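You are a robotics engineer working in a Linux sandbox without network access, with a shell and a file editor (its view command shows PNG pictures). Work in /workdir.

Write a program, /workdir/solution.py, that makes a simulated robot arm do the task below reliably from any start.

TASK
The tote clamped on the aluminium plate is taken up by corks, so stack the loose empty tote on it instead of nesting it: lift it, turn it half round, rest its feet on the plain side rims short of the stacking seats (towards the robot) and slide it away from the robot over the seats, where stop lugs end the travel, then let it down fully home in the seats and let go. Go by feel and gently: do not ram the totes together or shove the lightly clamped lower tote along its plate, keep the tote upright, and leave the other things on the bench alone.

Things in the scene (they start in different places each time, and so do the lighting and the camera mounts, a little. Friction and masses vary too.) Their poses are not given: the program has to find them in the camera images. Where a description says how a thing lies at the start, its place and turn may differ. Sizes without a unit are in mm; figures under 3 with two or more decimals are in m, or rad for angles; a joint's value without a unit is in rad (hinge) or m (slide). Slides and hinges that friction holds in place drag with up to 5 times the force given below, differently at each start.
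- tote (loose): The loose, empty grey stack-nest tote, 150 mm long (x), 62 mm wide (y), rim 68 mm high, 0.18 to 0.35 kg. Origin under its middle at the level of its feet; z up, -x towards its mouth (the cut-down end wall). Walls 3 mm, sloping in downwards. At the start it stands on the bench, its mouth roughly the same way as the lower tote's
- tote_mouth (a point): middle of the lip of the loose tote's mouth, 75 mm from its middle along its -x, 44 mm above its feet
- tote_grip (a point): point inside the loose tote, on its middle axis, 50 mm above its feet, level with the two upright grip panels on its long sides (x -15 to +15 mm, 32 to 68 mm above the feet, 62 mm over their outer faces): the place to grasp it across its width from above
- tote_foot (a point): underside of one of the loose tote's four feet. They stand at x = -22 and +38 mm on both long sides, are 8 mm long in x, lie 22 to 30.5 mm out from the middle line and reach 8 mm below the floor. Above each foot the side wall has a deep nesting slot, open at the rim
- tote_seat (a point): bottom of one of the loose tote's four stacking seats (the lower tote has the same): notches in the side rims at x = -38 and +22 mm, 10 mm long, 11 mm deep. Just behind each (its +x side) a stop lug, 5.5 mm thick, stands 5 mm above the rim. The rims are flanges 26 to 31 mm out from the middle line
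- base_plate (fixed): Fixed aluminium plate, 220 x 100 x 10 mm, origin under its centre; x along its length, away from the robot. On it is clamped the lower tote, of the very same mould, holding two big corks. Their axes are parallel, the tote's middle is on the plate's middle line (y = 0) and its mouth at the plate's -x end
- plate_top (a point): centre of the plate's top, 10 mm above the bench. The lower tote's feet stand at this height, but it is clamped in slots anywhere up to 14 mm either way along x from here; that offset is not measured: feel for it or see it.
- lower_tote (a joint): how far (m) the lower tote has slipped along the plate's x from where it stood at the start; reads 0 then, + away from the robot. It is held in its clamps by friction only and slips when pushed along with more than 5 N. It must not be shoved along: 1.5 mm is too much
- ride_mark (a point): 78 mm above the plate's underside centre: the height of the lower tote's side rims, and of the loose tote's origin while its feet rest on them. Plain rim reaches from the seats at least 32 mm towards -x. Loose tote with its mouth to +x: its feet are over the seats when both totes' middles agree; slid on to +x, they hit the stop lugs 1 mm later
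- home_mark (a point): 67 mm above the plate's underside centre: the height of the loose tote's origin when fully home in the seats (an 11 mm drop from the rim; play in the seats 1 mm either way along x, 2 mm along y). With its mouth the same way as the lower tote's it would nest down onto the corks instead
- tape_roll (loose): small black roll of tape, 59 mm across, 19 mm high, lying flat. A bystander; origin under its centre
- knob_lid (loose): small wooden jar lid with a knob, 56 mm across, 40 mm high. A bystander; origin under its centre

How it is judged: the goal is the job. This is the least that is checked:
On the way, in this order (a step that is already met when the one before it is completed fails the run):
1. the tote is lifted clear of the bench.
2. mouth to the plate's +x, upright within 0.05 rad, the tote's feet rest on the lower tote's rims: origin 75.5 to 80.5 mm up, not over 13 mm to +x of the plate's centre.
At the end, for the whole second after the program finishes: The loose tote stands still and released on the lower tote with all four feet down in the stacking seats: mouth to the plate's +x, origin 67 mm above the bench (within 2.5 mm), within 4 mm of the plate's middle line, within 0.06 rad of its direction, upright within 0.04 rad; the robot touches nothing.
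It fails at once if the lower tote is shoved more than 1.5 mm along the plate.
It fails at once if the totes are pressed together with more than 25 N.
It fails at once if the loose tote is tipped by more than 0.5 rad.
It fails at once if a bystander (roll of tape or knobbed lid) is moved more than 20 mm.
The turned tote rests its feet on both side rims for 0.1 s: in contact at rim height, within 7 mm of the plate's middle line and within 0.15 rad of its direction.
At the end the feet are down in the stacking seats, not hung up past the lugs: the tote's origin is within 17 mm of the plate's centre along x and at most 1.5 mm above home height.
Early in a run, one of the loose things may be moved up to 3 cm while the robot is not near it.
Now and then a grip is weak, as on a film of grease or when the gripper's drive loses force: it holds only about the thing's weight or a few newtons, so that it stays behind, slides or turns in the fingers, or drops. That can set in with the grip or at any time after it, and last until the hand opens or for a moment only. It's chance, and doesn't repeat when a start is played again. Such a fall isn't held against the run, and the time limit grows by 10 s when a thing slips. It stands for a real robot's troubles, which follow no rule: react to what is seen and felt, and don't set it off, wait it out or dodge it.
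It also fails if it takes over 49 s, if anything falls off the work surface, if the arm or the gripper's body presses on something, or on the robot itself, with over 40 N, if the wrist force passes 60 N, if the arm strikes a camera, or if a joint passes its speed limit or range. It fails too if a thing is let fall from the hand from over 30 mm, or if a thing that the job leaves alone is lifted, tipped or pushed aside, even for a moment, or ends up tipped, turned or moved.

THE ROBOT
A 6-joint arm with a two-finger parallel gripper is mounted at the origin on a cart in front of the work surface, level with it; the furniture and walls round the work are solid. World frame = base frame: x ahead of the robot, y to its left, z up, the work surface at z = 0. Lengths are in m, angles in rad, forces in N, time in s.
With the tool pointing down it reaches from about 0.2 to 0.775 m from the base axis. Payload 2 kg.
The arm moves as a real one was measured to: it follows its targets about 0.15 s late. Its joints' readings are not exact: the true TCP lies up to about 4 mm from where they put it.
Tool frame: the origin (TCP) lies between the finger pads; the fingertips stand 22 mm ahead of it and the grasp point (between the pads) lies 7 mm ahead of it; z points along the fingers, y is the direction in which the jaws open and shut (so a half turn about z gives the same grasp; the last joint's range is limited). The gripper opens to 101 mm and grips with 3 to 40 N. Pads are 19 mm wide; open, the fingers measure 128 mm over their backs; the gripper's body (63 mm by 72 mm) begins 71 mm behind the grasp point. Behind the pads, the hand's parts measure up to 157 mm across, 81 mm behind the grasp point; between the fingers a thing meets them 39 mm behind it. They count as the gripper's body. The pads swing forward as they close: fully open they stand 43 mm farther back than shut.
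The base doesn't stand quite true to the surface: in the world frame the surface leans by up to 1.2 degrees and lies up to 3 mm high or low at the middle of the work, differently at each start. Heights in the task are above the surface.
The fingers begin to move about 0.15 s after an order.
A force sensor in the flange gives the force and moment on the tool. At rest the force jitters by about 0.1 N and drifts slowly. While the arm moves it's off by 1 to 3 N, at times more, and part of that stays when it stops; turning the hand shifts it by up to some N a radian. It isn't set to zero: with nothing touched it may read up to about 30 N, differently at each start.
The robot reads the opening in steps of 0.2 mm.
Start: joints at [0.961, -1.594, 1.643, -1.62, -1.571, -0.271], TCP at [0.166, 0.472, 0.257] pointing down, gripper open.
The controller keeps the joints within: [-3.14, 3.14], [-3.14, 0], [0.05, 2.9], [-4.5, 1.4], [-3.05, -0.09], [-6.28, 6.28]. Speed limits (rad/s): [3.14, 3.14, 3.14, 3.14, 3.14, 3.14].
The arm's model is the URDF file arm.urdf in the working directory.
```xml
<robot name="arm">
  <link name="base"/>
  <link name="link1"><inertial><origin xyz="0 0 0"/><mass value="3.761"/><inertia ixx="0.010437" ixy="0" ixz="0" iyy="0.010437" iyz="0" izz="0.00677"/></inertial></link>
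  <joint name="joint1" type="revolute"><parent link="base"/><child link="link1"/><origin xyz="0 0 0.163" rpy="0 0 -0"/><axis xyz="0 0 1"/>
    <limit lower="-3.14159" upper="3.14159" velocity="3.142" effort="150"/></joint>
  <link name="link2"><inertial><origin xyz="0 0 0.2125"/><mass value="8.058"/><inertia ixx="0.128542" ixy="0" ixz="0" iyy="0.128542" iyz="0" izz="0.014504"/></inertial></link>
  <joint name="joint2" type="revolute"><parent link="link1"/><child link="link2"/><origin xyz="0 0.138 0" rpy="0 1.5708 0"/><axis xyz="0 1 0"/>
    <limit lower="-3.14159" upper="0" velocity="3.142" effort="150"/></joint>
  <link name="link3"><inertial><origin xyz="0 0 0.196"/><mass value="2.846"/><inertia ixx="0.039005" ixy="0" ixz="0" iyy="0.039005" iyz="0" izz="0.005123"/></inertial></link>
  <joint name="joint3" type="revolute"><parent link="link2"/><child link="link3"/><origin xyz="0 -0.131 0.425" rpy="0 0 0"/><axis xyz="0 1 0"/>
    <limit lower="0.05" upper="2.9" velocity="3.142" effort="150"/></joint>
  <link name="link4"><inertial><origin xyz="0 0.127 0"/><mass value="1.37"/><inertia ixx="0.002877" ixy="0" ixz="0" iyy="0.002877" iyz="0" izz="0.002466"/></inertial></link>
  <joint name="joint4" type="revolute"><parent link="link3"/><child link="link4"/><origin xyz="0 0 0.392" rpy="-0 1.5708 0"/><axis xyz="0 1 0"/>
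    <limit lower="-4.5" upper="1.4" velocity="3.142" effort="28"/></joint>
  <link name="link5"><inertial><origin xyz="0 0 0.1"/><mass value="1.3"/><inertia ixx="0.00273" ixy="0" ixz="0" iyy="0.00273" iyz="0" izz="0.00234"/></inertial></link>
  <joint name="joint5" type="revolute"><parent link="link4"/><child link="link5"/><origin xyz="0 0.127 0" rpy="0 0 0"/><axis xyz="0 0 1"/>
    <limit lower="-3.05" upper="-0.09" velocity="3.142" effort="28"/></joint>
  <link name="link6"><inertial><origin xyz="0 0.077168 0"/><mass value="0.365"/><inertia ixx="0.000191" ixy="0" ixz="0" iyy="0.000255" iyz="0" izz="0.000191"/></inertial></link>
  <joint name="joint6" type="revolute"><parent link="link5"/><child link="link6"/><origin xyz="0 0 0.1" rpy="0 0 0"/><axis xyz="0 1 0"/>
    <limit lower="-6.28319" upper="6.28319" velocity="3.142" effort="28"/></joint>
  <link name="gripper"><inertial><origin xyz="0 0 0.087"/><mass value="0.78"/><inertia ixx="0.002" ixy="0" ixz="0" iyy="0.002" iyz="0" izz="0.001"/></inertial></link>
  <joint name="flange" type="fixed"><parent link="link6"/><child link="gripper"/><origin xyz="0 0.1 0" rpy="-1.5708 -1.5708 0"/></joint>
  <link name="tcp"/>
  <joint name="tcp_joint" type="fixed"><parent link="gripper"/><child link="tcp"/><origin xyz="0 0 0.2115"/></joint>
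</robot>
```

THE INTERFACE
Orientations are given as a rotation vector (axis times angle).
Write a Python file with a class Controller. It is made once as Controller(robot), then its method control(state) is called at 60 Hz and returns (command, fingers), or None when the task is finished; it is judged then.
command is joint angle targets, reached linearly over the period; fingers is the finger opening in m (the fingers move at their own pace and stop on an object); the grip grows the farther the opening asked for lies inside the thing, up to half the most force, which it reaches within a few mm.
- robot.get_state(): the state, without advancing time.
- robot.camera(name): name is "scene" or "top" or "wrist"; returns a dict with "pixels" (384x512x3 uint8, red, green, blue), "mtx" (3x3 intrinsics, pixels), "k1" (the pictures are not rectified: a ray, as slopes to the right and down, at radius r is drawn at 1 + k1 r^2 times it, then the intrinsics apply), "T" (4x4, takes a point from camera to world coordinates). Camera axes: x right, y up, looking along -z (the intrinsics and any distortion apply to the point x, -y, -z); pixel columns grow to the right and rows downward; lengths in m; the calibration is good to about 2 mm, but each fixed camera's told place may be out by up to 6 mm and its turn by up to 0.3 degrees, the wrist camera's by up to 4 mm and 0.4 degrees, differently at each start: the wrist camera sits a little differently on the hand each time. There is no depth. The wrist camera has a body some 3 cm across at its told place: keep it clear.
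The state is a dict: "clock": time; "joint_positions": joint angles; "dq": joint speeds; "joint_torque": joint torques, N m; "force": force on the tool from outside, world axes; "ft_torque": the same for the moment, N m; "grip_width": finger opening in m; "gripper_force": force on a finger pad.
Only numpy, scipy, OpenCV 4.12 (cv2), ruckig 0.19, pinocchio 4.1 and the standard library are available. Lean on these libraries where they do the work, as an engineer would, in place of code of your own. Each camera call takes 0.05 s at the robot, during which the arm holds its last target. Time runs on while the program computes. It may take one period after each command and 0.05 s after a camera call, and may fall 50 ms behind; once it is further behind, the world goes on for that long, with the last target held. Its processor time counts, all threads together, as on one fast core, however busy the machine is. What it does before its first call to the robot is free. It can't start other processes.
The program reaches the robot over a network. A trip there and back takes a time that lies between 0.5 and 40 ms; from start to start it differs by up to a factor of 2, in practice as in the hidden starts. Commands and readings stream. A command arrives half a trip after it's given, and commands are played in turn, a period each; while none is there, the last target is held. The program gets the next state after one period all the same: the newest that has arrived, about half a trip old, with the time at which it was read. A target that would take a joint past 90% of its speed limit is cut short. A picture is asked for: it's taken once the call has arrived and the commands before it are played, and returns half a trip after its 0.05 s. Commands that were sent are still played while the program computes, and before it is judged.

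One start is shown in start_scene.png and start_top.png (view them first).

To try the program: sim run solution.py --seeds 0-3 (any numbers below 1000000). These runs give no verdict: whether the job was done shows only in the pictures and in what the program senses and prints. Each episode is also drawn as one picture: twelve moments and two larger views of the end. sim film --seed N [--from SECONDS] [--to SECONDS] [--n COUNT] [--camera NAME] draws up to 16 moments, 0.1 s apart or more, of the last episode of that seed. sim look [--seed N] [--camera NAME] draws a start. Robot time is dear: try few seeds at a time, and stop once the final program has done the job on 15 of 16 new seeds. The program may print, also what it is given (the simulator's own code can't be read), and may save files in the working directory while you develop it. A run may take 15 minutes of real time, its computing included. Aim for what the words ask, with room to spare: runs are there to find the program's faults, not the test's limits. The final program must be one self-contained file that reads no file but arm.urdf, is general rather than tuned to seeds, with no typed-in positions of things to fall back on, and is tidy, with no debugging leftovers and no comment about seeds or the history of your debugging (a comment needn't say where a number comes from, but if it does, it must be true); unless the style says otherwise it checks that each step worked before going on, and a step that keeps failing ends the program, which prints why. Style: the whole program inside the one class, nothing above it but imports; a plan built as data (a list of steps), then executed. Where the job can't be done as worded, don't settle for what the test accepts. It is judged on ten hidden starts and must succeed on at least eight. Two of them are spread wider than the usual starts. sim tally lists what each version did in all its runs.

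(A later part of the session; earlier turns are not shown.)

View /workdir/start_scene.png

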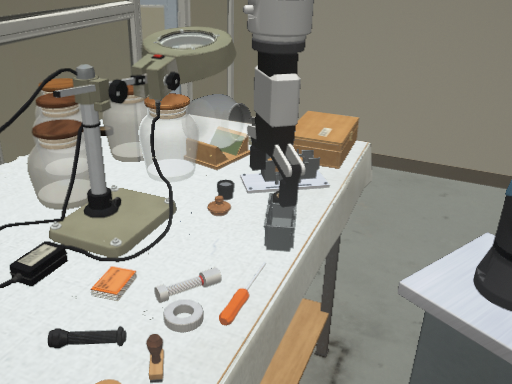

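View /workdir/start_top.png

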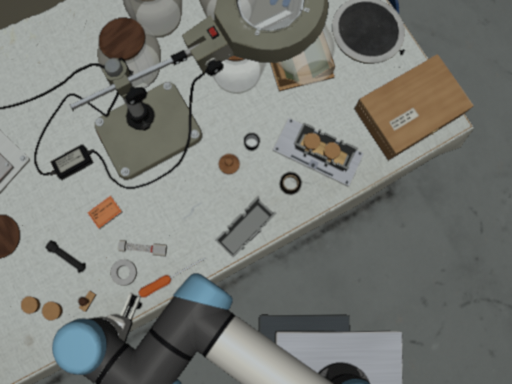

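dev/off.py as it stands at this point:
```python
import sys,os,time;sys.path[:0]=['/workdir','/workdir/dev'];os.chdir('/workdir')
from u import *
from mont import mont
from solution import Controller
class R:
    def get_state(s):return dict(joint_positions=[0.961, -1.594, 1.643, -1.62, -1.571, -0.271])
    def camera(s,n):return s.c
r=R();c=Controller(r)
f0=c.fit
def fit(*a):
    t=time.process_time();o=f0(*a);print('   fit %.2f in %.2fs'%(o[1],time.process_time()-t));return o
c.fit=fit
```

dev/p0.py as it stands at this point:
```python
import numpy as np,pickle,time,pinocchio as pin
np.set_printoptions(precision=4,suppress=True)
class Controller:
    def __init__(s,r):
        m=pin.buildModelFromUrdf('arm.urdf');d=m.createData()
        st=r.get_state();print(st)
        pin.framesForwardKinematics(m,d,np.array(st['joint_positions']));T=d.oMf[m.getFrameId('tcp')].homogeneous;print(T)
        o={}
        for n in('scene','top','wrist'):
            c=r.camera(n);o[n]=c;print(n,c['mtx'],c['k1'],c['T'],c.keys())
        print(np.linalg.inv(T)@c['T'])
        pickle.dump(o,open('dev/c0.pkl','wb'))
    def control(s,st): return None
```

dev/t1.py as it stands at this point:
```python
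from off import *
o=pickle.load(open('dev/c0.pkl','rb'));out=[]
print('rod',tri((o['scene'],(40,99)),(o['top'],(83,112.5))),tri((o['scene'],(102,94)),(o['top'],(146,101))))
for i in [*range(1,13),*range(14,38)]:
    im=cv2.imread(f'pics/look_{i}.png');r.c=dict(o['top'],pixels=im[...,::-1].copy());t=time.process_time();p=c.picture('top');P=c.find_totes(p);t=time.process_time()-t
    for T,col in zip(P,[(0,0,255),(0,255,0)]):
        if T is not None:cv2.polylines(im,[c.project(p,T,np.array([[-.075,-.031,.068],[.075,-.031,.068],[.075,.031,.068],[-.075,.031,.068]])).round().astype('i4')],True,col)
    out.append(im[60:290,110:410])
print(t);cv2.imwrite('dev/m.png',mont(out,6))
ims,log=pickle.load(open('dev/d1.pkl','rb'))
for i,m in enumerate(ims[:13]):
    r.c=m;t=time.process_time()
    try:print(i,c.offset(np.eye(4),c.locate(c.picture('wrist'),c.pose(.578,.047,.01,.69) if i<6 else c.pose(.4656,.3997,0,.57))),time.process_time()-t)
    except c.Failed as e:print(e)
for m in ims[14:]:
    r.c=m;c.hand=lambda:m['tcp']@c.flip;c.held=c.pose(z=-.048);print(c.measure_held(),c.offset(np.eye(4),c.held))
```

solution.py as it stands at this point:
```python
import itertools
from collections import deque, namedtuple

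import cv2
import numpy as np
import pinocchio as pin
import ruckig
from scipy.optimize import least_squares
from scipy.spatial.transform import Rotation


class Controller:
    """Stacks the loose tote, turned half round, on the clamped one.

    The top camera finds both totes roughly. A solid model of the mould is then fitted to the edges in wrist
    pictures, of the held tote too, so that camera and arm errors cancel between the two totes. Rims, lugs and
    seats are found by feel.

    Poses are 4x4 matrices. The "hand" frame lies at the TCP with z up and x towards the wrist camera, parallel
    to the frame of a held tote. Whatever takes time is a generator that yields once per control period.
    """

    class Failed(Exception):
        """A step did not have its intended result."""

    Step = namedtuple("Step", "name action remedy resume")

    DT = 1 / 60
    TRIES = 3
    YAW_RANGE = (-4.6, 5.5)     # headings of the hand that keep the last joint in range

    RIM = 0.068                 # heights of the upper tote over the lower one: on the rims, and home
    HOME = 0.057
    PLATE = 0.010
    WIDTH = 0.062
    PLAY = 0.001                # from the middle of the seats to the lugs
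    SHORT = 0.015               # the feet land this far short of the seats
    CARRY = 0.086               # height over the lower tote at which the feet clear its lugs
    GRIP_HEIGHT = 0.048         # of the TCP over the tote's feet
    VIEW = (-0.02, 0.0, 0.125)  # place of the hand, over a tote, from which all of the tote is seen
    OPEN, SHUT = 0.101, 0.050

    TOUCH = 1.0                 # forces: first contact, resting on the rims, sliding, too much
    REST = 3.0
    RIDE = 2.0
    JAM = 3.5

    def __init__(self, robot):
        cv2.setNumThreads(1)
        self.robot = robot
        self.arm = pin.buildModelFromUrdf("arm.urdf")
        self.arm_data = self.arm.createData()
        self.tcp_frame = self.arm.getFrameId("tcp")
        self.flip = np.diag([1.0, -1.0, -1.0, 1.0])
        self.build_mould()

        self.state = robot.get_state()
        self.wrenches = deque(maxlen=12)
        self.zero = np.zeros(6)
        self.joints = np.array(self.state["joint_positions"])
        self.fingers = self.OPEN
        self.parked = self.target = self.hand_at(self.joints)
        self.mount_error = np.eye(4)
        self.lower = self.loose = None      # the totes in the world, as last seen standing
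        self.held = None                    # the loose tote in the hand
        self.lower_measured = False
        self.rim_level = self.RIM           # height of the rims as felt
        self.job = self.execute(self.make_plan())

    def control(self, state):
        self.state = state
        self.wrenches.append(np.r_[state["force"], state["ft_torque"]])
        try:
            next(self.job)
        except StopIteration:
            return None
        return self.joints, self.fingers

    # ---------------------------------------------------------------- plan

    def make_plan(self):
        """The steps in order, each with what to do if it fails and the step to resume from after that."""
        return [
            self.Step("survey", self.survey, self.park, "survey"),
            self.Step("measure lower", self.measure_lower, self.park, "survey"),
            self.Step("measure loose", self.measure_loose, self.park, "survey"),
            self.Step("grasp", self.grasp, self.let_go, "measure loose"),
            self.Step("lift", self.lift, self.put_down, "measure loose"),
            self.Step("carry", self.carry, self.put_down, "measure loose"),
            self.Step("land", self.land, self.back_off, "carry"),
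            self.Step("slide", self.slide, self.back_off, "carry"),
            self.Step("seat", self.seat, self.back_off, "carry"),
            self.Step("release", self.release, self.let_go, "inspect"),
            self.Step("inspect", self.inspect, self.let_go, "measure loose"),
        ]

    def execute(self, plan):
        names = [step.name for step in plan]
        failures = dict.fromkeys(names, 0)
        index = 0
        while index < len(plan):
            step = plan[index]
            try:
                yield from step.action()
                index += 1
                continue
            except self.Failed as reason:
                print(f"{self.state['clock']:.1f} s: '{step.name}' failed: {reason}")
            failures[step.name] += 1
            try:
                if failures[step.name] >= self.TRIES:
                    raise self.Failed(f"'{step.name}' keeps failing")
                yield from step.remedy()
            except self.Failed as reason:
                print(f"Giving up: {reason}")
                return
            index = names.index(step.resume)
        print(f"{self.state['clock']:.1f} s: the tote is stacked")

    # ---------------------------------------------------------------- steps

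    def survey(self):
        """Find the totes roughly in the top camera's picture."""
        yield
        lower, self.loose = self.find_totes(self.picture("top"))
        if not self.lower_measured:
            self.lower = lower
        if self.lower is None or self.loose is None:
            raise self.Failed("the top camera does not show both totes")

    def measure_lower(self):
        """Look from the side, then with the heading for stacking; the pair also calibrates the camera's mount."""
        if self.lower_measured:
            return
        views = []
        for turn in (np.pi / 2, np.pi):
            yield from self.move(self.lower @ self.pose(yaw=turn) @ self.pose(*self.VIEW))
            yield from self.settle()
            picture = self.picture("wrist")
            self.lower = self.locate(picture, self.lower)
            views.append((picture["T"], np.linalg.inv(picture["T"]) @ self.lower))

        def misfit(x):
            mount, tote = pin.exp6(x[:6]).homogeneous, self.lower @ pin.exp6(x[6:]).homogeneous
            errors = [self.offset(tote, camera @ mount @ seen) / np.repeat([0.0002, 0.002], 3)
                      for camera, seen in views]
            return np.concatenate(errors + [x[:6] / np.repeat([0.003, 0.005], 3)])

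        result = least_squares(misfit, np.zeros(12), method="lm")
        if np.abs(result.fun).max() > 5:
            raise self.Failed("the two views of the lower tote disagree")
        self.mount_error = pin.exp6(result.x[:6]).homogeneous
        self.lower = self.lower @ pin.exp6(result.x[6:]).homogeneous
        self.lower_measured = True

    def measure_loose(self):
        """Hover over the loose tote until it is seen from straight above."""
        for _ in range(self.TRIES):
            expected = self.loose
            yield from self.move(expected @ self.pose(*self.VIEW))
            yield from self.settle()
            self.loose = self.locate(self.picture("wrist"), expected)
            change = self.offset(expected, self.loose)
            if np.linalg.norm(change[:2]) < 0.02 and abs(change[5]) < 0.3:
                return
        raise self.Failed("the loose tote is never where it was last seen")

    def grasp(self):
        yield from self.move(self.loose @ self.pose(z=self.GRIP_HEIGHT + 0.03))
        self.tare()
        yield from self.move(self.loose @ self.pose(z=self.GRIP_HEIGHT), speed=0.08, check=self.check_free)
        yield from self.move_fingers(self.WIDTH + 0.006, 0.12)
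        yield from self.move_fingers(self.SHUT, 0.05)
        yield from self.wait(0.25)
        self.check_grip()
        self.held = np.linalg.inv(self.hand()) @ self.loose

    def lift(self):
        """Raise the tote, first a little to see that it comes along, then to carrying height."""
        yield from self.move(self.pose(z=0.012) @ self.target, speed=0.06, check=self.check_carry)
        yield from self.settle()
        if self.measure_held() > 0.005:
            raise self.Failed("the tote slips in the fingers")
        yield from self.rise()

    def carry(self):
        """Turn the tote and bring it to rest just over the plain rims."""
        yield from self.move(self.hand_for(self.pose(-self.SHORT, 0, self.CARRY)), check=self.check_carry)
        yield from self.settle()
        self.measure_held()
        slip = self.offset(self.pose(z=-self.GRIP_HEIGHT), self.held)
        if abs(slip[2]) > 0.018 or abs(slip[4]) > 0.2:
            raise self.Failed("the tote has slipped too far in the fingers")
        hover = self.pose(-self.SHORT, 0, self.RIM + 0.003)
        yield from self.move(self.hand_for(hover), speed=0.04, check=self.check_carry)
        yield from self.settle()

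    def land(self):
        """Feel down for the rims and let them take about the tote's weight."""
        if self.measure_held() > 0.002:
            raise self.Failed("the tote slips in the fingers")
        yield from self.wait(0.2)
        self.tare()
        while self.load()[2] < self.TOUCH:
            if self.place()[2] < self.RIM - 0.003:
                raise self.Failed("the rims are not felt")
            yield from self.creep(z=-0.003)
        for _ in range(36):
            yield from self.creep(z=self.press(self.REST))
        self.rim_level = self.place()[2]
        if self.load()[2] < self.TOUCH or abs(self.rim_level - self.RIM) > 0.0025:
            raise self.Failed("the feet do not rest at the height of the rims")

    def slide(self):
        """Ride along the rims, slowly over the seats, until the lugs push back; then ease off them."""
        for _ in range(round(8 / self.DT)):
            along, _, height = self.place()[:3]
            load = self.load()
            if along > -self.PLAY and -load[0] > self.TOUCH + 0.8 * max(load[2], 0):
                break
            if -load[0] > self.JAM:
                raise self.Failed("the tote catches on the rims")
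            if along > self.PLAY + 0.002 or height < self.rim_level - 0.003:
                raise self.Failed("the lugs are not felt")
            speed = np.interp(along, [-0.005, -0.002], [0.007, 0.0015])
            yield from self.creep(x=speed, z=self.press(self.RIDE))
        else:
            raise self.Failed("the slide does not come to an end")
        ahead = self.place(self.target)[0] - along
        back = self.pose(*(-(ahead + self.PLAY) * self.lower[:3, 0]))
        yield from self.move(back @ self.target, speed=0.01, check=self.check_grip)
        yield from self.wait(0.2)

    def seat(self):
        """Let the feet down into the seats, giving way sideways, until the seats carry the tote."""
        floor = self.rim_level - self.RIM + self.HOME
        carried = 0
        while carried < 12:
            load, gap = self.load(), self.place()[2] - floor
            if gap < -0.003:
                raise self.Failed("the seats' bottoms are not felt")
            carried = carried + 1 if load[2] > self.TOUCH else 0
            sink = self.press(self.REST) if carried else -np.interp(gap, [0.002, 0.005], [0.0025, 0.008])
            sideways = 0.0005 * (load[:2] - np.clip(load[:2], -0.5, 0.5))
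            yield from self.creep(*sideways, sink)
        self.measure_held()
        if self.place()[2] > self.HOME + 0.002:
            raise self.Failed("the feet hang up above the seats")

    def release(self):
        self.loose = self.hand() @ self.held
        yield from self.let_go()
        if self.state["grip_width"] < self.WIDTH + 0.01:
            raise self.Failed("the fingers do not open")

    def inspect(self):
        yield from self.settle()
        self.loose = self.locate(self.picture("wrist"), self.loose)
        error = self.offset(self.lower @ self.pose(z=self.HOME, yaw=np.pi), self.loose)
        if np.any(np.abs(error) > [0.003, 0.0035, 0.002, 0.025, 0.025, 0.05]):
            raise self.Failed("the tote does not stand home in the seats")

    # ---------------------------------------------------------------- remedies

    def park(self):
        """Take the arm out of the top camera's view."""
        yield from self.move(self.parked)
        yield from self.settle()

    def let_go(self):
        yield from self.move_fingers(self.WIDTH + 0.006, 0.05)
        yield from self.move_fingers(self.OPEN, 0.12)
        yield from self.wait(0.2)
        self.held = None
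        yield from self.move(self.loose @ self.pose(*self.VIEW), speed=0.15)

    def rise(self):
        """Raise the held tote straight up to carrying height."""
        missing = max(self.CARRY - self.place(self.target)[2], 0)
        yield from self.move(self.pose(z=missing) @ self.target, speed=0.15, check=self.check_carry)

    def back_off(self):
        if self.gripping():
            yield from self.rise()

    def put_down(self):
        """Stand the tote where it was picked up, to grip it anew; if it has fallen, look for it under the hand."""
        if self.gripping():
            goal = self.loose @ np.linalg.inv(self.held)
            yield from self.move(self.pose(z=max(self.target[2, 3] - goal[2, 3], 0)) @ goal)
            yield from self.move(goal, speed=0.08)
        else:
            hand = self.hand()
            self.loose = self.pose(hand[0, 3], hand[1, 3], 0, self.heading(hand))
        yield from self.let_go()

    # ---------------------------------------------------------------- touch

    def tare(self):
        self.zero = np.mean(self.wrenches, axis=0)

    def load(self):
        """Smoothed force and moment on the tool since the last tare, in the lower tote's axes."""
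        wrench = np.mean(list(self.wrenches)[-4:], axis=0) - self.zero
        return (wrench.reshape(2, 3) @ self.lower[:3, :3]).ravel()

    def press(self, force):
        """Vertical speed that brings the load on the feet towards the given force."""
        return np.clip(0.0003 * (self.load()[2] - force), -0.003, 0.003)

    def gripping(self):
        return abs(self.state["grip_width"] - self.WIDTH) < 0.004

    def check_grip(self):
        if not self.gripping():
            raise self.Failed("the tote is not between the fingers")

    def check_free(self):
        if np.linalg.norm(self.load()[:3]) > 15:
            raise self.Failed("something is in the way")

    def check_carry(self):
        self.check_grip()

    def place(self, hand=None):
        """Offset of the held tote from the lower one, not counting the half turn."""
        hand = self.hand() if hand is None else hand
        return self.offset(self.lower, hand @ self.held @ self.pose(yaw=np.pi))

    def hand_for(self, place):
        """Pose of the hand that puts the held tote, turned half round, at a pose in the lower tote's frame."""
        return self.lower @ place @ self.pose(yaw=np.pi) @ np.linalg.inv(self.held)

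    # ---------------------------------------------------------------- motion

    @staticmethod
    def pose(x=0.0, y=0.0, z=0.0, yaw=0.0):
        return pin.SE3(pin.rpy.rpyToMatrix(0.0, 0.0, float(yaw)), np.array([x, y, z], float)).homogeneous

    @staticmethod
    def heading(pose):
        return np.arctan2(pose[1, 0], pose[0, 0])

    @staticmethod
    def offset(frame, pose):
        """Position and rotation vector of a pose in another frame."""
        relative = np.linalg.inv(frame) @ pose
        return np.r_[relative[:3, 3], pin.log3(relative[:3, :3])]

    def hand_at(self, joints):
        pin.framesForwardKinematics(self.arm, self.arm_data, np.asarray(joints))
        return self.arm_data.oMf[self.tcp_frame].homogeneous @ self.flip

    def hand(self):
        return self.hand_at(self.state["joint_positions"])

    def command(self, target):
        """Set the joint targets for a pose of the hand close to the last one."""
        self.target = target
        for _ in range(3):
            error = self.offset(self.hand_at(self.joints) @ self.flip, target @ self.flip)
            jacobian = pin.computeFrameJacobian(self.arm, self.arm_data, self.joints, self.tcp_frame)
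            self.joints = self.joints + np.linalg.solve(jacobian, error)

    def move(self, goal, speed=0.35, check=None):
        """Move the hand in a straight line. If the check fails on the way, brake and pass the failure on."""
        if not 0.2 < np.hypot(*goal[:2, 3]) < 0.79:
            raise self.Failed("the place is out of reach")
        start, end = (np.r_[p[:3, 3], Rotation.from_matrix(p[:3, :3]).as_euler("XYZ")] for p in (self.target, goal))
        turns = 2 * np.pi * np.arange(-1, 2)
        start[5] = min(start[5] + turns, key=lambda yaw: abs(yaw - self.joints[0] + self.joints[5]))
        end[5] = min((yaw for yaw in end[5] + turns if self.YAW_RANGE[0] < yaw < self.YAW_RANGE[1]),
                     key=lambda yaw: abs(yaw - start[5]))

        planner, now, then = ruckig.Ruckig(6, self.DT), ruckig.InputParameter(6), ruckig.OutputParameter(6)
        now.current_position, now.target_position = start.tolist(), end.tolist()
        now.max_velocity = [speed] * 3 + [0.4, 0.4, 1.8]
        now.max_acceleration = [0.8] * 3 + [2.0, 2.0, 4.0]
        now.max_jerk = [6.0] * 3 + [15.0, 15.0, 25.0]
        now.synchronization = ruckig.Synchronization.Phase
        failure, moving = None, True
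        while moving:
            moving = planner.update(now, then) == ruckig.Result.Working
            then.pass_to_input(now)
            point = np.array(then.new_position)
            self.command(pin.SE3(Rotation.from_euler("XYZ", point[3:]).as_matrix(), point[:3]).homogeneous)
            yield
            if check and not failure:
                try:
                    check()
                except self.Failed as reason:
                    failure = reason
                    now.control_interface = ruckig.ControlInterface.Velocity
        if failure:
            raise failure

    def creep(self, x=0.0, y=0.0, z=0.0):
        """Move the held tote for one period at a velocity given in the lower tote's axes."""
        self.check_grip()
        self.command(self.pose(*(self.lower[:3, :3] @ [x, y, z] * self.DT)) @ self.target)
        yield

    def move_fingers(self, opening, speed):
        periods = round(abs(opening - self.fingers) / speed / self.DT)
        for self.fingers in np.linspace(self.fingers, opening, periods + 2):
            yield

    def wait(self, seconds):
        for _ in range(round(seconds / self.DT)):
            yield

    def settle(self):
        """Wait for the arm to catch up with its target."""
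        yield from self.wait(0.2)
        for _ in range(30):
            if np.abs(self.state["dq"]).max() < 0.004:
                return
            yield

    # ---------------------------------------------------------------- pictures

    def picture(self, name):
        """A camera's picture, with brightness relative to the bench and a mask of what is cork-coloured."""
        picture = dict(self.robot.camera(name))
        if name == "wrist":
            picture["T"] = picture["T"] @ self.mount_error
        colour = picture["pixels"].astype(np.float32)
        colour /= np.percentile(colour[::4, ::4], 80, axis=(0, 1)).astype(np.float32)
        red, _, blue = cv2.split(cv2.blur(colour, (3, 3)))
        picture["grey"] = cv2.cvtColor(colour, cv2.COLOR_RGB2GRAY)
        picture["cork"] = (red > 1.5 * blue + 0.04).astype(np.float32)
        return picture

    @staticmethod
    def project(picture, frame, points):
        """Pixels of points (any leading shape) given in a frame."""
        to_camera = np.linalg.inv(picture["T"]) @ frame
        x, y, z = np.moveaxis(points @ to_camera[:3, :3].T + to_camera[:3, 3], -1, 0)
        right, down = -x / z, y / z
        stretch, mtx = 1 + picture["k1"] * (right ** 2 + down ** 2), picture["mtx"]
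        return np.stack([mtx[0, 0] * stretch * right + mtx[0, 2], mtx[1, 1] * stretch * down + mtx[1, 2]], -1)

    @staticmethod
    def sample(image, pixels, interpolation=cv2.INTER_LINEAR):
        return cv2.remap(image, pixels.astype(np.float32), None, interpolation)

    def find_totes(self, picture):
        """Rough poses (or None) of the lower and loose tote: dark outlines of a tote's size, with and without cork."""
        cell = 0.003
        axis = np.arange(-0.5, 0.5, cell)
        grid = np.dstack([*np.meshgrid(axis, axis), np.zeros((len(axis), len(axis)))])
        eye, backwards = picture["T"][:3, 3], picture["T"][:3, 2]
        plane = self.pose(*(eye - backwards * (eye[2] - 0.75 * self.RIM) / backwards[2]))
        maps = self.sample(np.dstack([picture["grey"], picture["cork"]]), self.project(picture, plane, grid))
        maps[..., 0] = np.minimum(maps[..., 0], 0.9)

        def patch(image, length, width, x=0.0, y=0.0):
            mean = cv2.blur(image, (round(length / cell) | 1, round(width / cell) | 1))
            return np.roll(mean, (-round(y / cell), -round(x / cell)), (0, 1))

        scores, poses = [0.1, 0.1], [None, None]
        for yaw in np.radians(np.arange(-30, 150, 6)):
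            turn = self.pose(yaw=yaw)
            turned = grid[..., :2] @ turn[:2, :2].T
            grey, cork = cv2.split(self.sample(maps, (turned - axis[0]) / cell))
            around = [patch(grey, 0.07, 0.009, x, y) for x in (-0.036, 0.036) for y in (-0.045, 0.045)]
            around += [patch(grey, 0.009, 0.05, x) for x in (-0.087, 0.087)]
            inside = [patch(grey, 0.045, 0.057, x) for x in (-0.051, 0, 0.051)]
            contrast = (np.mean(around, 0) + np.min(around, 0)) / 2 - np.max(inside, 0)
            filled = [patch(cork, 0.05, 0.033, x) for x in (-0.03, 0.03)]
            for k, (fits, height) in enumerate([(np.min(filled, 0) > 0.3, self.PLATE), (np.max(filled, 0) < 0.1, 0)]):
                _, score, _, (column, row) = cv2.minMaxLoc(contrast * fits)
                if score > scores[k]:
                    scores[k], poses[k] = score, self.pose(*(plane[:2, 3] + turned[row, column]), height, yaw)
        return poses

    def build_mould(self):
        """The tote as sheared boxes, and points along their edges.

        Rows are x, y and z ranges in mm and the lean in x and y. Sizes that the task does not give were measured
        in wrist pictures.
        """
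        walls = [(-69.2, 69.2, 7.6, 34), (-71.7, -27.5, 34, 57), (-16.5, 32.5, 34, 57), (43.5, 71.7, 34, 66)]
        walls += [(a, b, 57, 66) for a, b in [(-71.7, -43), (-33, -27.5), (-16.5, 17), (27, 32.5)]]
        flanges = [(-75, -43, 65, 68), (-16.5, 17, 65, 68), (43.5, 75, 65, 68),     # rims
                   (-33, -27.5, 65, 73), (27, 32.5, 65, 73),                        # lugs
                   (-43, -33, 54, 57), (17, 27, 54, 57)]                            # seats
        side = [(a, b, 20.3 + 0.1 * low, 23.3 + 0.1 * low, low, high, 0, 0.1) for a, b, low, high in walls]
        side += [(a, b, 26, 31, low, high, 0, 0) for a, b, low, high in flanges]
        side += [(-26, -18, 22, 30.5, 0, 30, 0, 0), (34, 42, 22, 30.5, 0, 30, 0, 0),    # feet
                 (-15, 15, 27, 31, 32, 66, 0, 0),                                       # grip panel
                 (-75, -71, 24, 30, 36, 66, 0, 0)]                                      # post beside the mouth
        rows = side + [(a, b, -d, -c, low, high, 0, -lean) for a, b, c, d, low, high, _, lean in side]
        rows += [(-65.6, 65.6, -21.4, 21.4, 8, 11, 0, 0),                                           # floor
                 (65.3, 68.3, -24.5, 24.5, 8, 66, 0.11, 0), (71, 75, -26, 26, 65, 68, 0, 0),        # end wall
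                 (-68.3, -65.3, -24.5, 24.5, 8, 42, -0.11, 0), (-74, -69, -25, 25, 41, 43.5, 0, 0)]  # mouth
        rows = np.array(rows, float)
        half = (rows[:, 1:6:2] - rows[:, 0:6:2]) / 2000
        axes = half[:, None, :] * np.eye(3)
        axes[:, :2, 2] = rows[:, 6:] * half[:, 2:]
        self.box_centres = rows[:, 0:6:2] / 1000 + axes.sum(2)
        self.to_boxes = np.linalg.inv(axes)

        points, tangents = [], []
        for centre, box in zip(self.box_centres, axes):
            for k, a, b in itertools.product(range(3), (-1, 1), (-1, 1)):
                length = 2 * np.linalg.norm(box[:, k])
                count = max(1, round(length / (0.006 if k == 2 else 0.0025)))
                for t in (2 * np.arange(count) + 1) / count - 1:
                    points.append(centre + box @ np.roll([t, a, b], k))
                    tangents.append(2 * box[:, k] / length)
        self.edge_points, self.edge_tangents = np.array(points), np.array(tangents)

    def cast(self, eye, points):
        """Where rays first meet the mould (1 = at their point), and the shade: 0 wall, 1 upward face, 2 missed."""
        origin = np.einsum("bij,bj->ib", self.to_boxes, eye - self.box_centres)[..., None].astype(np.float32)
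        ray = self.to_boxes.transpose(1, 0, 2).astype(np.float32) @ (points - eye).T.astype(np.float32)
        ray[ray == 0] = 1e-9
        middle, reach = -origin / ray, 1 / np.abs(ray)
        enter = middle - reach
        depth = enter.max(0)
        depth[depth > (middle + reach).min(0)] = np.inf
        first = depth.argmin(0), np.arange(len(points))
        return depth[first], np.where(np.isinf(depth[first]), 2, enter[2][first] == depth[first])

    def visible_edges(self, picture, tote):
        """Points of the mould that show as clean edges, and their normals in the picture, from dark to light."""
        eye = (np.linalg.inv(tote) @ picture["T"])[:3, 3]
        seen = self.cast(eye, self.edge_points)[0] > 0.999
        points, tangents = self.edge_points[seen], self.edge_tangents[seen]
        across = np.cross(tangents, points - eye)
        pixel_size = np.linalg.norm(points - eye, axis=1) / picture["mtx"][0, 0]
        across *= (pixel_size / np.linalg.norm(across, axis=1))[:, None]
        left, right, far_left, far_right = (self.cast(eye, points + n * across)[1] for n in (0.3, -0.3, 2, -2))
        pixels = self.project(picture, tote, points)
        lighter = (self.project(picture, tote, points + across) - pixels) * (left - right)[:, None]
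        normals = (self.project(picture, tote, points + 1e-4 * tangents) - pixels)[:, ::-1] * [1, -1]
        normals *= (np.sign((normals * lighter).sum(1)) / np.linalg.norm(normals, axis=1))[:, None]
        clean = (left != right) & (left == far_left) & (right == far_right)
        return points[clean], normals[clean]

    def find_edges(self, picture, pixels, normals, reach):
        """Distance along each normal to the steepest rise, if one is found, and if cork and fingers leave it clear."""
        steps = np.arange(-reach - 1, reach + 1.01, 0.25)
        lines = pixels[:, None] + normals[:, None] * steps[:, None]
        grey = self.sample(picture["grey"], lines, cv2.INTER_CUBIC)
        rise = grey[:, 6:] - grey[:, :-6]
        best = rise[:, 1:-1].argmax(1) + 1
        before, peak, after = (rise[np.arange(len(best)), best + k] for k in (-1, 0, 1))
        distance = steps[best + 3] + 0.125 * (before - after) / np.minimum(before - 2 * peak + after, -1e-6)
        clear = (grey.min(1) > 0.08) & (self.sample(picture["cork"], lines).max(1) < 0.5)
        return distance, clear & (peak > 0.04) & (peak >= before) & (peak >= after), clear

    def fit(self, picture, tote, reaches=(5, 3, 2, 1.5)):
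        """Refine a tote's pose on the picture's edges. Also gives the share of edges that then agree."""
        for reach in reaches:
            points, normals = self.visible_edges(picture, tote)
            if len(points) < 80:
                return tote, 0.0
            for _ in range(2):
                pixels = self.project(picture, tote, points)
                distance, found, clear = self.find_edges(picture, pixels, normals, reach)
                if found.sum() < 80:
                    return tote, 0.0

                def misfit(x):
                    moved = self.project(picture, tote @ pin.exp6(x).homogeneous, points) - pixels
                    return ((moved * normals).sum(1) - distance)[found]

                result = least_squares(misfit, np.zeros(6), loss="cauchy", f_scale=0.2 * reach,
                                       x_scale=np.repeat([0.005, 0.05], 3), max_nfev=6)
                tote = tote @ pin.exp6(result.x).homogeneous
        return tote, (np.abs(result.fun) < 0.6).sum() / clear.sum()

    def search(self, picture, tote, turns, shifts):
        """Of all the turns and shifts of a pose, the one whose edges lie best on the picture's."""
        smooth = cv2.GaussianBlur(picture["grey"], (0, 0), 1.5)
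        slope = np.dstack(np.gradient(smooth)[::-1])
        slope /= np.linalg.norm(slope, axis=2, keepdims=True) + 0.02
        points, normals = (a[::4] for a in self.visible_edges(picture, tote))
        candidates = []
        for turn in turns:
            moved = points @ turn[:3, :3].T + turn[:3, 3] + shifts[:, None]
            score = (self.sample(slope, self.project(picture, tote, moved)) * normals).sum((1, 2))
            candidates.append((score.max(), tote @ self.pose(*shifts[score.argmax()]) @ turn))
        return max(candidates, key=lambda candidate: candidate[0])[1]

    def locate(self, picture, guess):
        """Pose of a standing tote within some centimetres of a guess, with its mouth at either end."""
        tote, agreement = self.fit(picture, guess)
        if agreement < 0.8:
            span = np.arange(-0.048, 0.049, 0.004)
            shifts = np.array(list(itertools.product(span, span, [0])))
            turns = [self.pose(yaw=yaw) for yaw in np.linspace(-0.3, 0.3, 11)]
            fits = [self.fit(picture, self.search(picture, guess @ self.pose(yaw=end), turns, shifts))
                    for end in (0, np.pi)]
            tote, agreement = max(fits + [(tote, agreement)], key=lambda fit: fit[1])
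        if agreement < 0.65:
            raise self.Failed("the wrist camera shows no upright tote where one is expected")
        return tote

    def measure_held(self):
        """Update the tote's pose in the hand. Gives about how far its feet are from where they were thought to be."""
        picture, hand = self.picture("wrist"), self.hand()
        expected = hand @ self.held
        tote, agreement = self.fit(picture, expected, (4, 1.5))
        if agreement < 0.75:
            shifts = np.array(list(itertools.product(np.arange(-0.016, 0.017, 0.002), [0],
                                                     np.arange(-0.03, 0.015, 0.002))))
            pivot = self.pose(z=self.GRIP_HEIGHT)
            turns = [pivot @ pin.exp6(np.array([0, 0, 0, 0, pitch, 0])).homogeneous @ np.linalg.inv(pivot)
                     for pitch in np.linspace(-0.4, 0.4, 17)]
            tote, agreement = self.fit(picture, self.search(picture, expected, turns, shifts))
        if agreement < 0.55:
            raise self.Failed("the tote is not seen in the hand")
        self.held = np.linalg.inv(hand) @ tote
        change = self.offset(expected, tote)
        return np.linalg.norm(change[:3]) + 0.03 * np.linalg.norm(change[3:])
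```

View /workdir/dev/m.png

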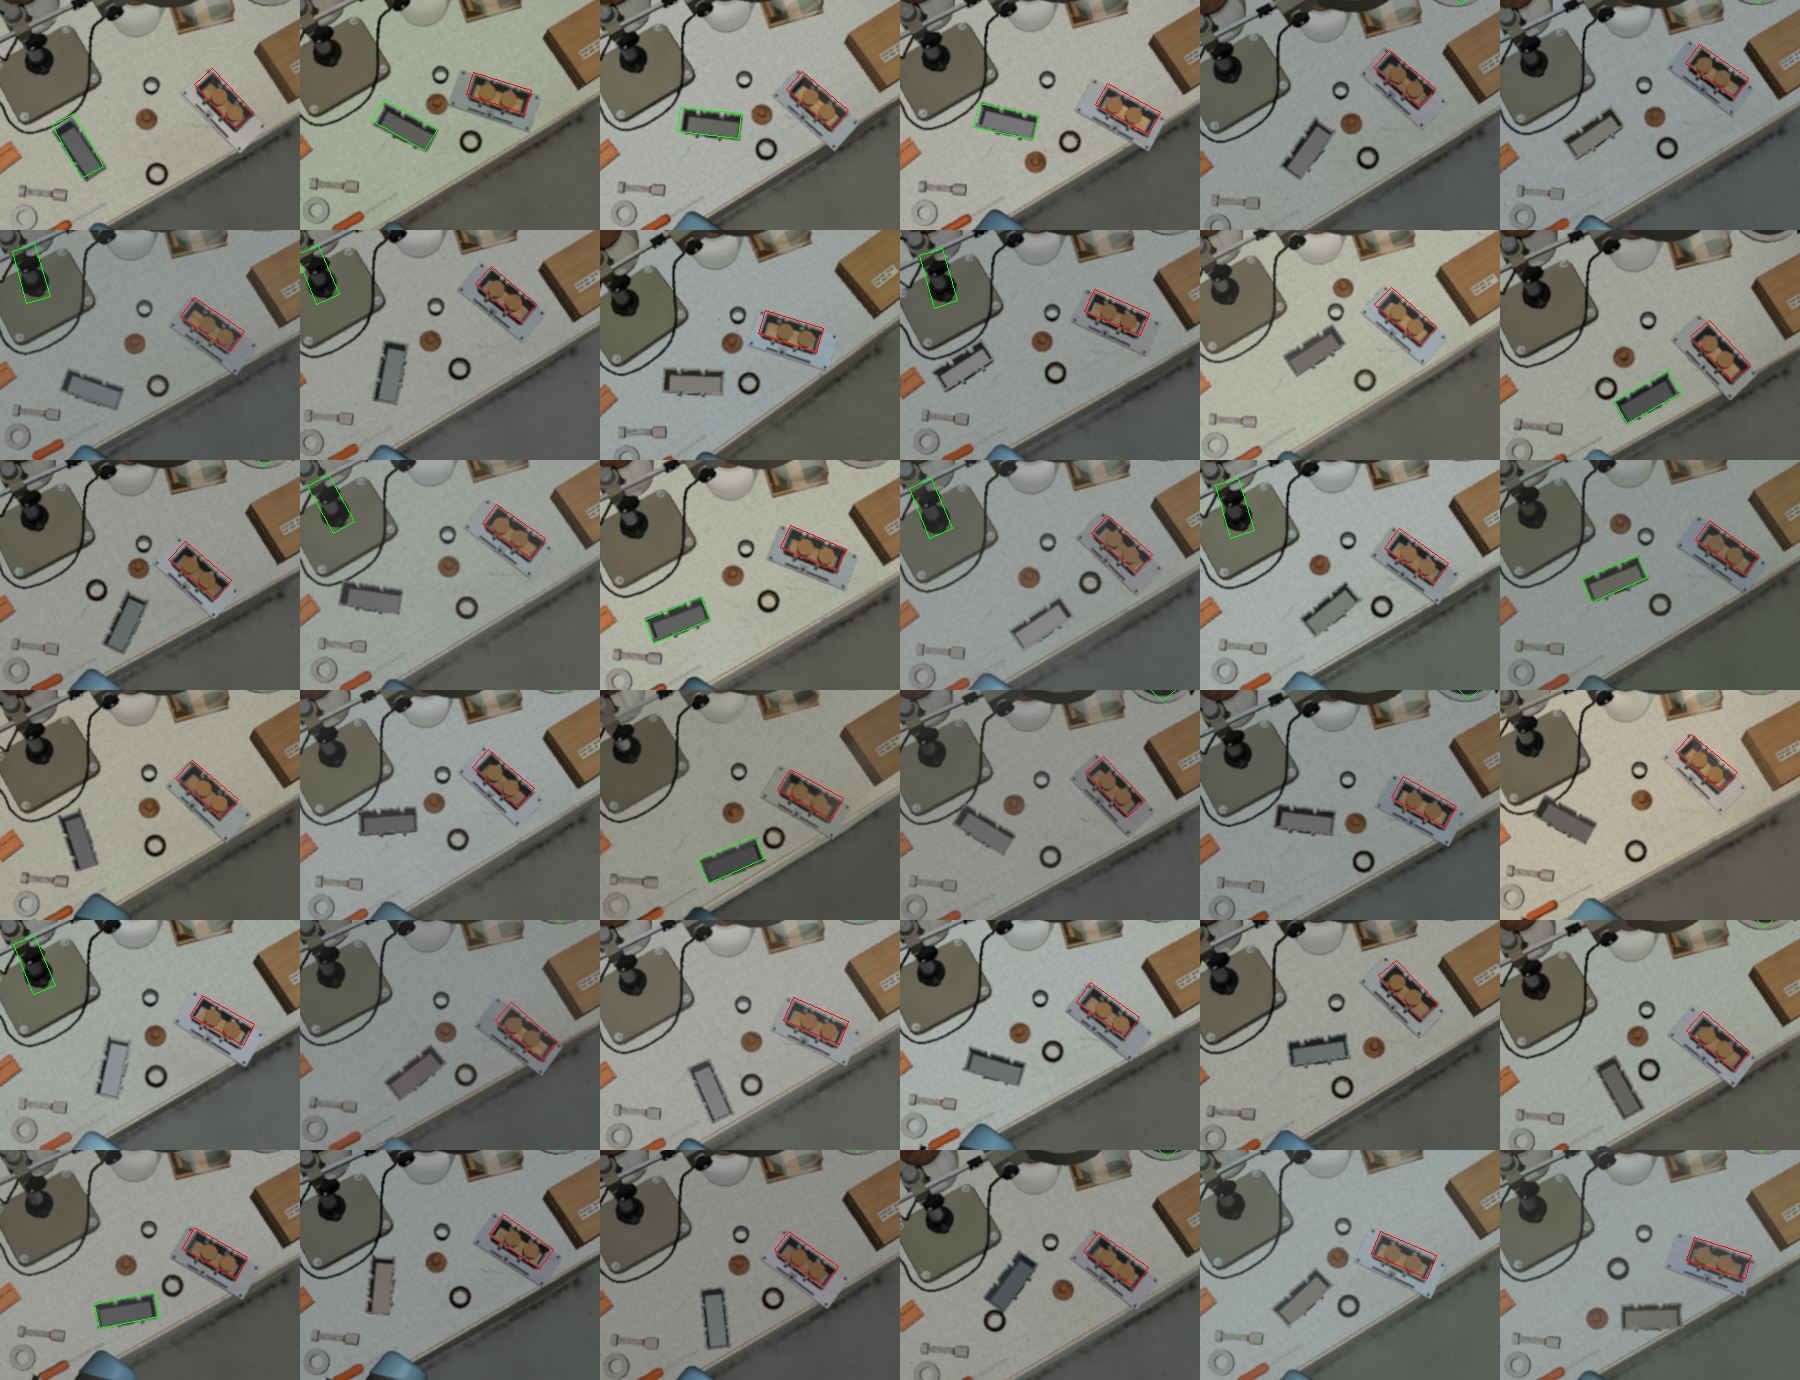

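```bash
cd /workdir; python3 - <<'E'
s=open('solution.py').read()
s=s.replace("""        maps[..., 0] = np.minimum(maps[..., 0], 0.9)
""","""        bench = cv2.morphologyEx(cv2.blur(maps[..., 0], (5, 5)), cv2.MORPH_CLOSE, np.ones((81, 81), np.uint8))
        maps[..., 0] = np.interp(maps[..., 0] / np.maximum(bench, 0.7), [0.72, 0.9], [0, 1])
""")
s=s.replace("scores, poses = [0.1, 0.1]","scores, poses = [0.25, 0.25]")
s=s.replace("""            filled = [""","""            contrast *= np.linalg.norm(plane[:2, 3] + turned, axis=2) < self.REACH
            filled = [""")
s=s.replace("< 0.79:","< self.REACH:").replace("    TRIES = 3\n","    TRIES = 3\n    REACH = 0.79\n")
open('solution.py','w').write(s)
E
cat > dev/t2.py <<'E'
from off import *
o=pickle.load(open('dev/c0.pkl','rb'));out=[];mm=cv2.minMaxLoc;L=[]
def m2(a):
    v=mm(a);L.append(v[1]);return v
cv2.minMaxLoc=m2
def go(im):
    L.clear();r.c=dict(o['top'],pixels=im[...,::-1].copy());p=c.picture('top');return p,c.find_totes(p),np.reshape(L,(-1,2)).max(0)
for i in [*range(1,13),*range(14,38)]:
    im=cv2.imread(f'pics/look_{i}.png');p,P,s=go(im);b=im.copy()
    for T,col in zip(P,[(0,0,255),(0,255,0)]):
        if T is not None:
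            q=[c.project(p,T,np.array([[-.075,-.031,.068],[.075,-.031,.068],[.075,.031,.068],[-.075,.031,.068]])).round().astype('i4')];cv2.polylines(im,q,True,col);cv2.fillPoly(b,q,np.percentile(b,90,axis=(0,1)).tolist())
    print(i,s,'runner-up',go(b)[2]);out.append(im[60:290,110:410])
cv2.imwrite('dev/m.png',mont(out,6))
E
OPENBLAS_NUM_THREADS=1 python3 dev/t2.py
```

View /workdir/dev/m.png

```text
1 [0.9187 0.8319] runner-up [0.3934 0.2815]
2 [0.5574 0.9849] runner-up [0.398 0.313]
3 [0.725  0.9886] runner-up [0.4254 0.318 ]
4 [0.6019 0.9496] runner-up [0.3959 0.3057]
5 [0.8509 0.9722] runner-up [0.4166 0.33  ]
6 [0.6773 0.8201] runner-up [0.4476 0.3862]
7 [0.7534 0.878 ] runner-up [0.4704 0.329 ]
8 [0.751  0.9613] runner-up [0.4161 0.3309]
9 [0.7665 0.8541] runner-up [0.4346 0.3209]
10 [0.7344 0.4502] runner-up [0.4906 0.3538]
11 [0.8309 0.9787] runner-up [0.3603 0.3361]
12 [0.6662 0.9619] runner-up [0.4563 0.307 ]
14 [0.8926 0.9578] runner-up [0.471  0.3498]
15 [0.8409 0.8565] runner-up [0.404  0.4168]
16 [0.6872 0.983 ] runner-up [0.3749 0.3441]
17 [0.739  0.4162] runner-up [0.474  0.3741]
18 [0.6854 0.9506] runner-up [0.4845 0.3353]
19 [0.7967 0.9909] runner-up [0.4259 0.4416]
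20 [0.8435 0.8186] runner-up [0.392  0.3329]
21 [0.8875 0.8329] runner-up [0.4435 0.3657]
22 [0.8966 0.9198] runner-up [0.3272 0.3764]
23 [0.6198 0.7694] runner-up [0.4434 0.3027]
24 [0.7125 0.9544] runner-up [0.4639 0.3316]
25 [0.8499 0.8795] runner-up [0.4071 0.3283]
26 [0.7787 0.3981] runner-up [0.4169 0.3564]
27 [0.518  0.9747] runner-up [0.4368 0.3068]
28 [0.8102 0.8147] runner-up [0.4518 0.3278]
29 [0.6583 0.971 ] runner-up [0.392 0.388]
30 [0.8673 0.9812] runner-up [0.42   0.3499]
31 [0.8478 0.9963] runner-up [0.4086 0.321 ]
32 [0.7583 0.9827] runner-up [0.4318 0.3168]
33 [0.694  0.7723] runner-up [0.4516 0.3723]
34 [0.8597 0.7865] runner-up [0.4427 0.3374]
35 [0.7563 0.7861] runner-up [0.4456 0.3357]
36 [0.8033 0.9514] runner-up [0.4209 0.3214]
37 [0.7921 0.7479] runner-up [0.4457 0.399 ]
```

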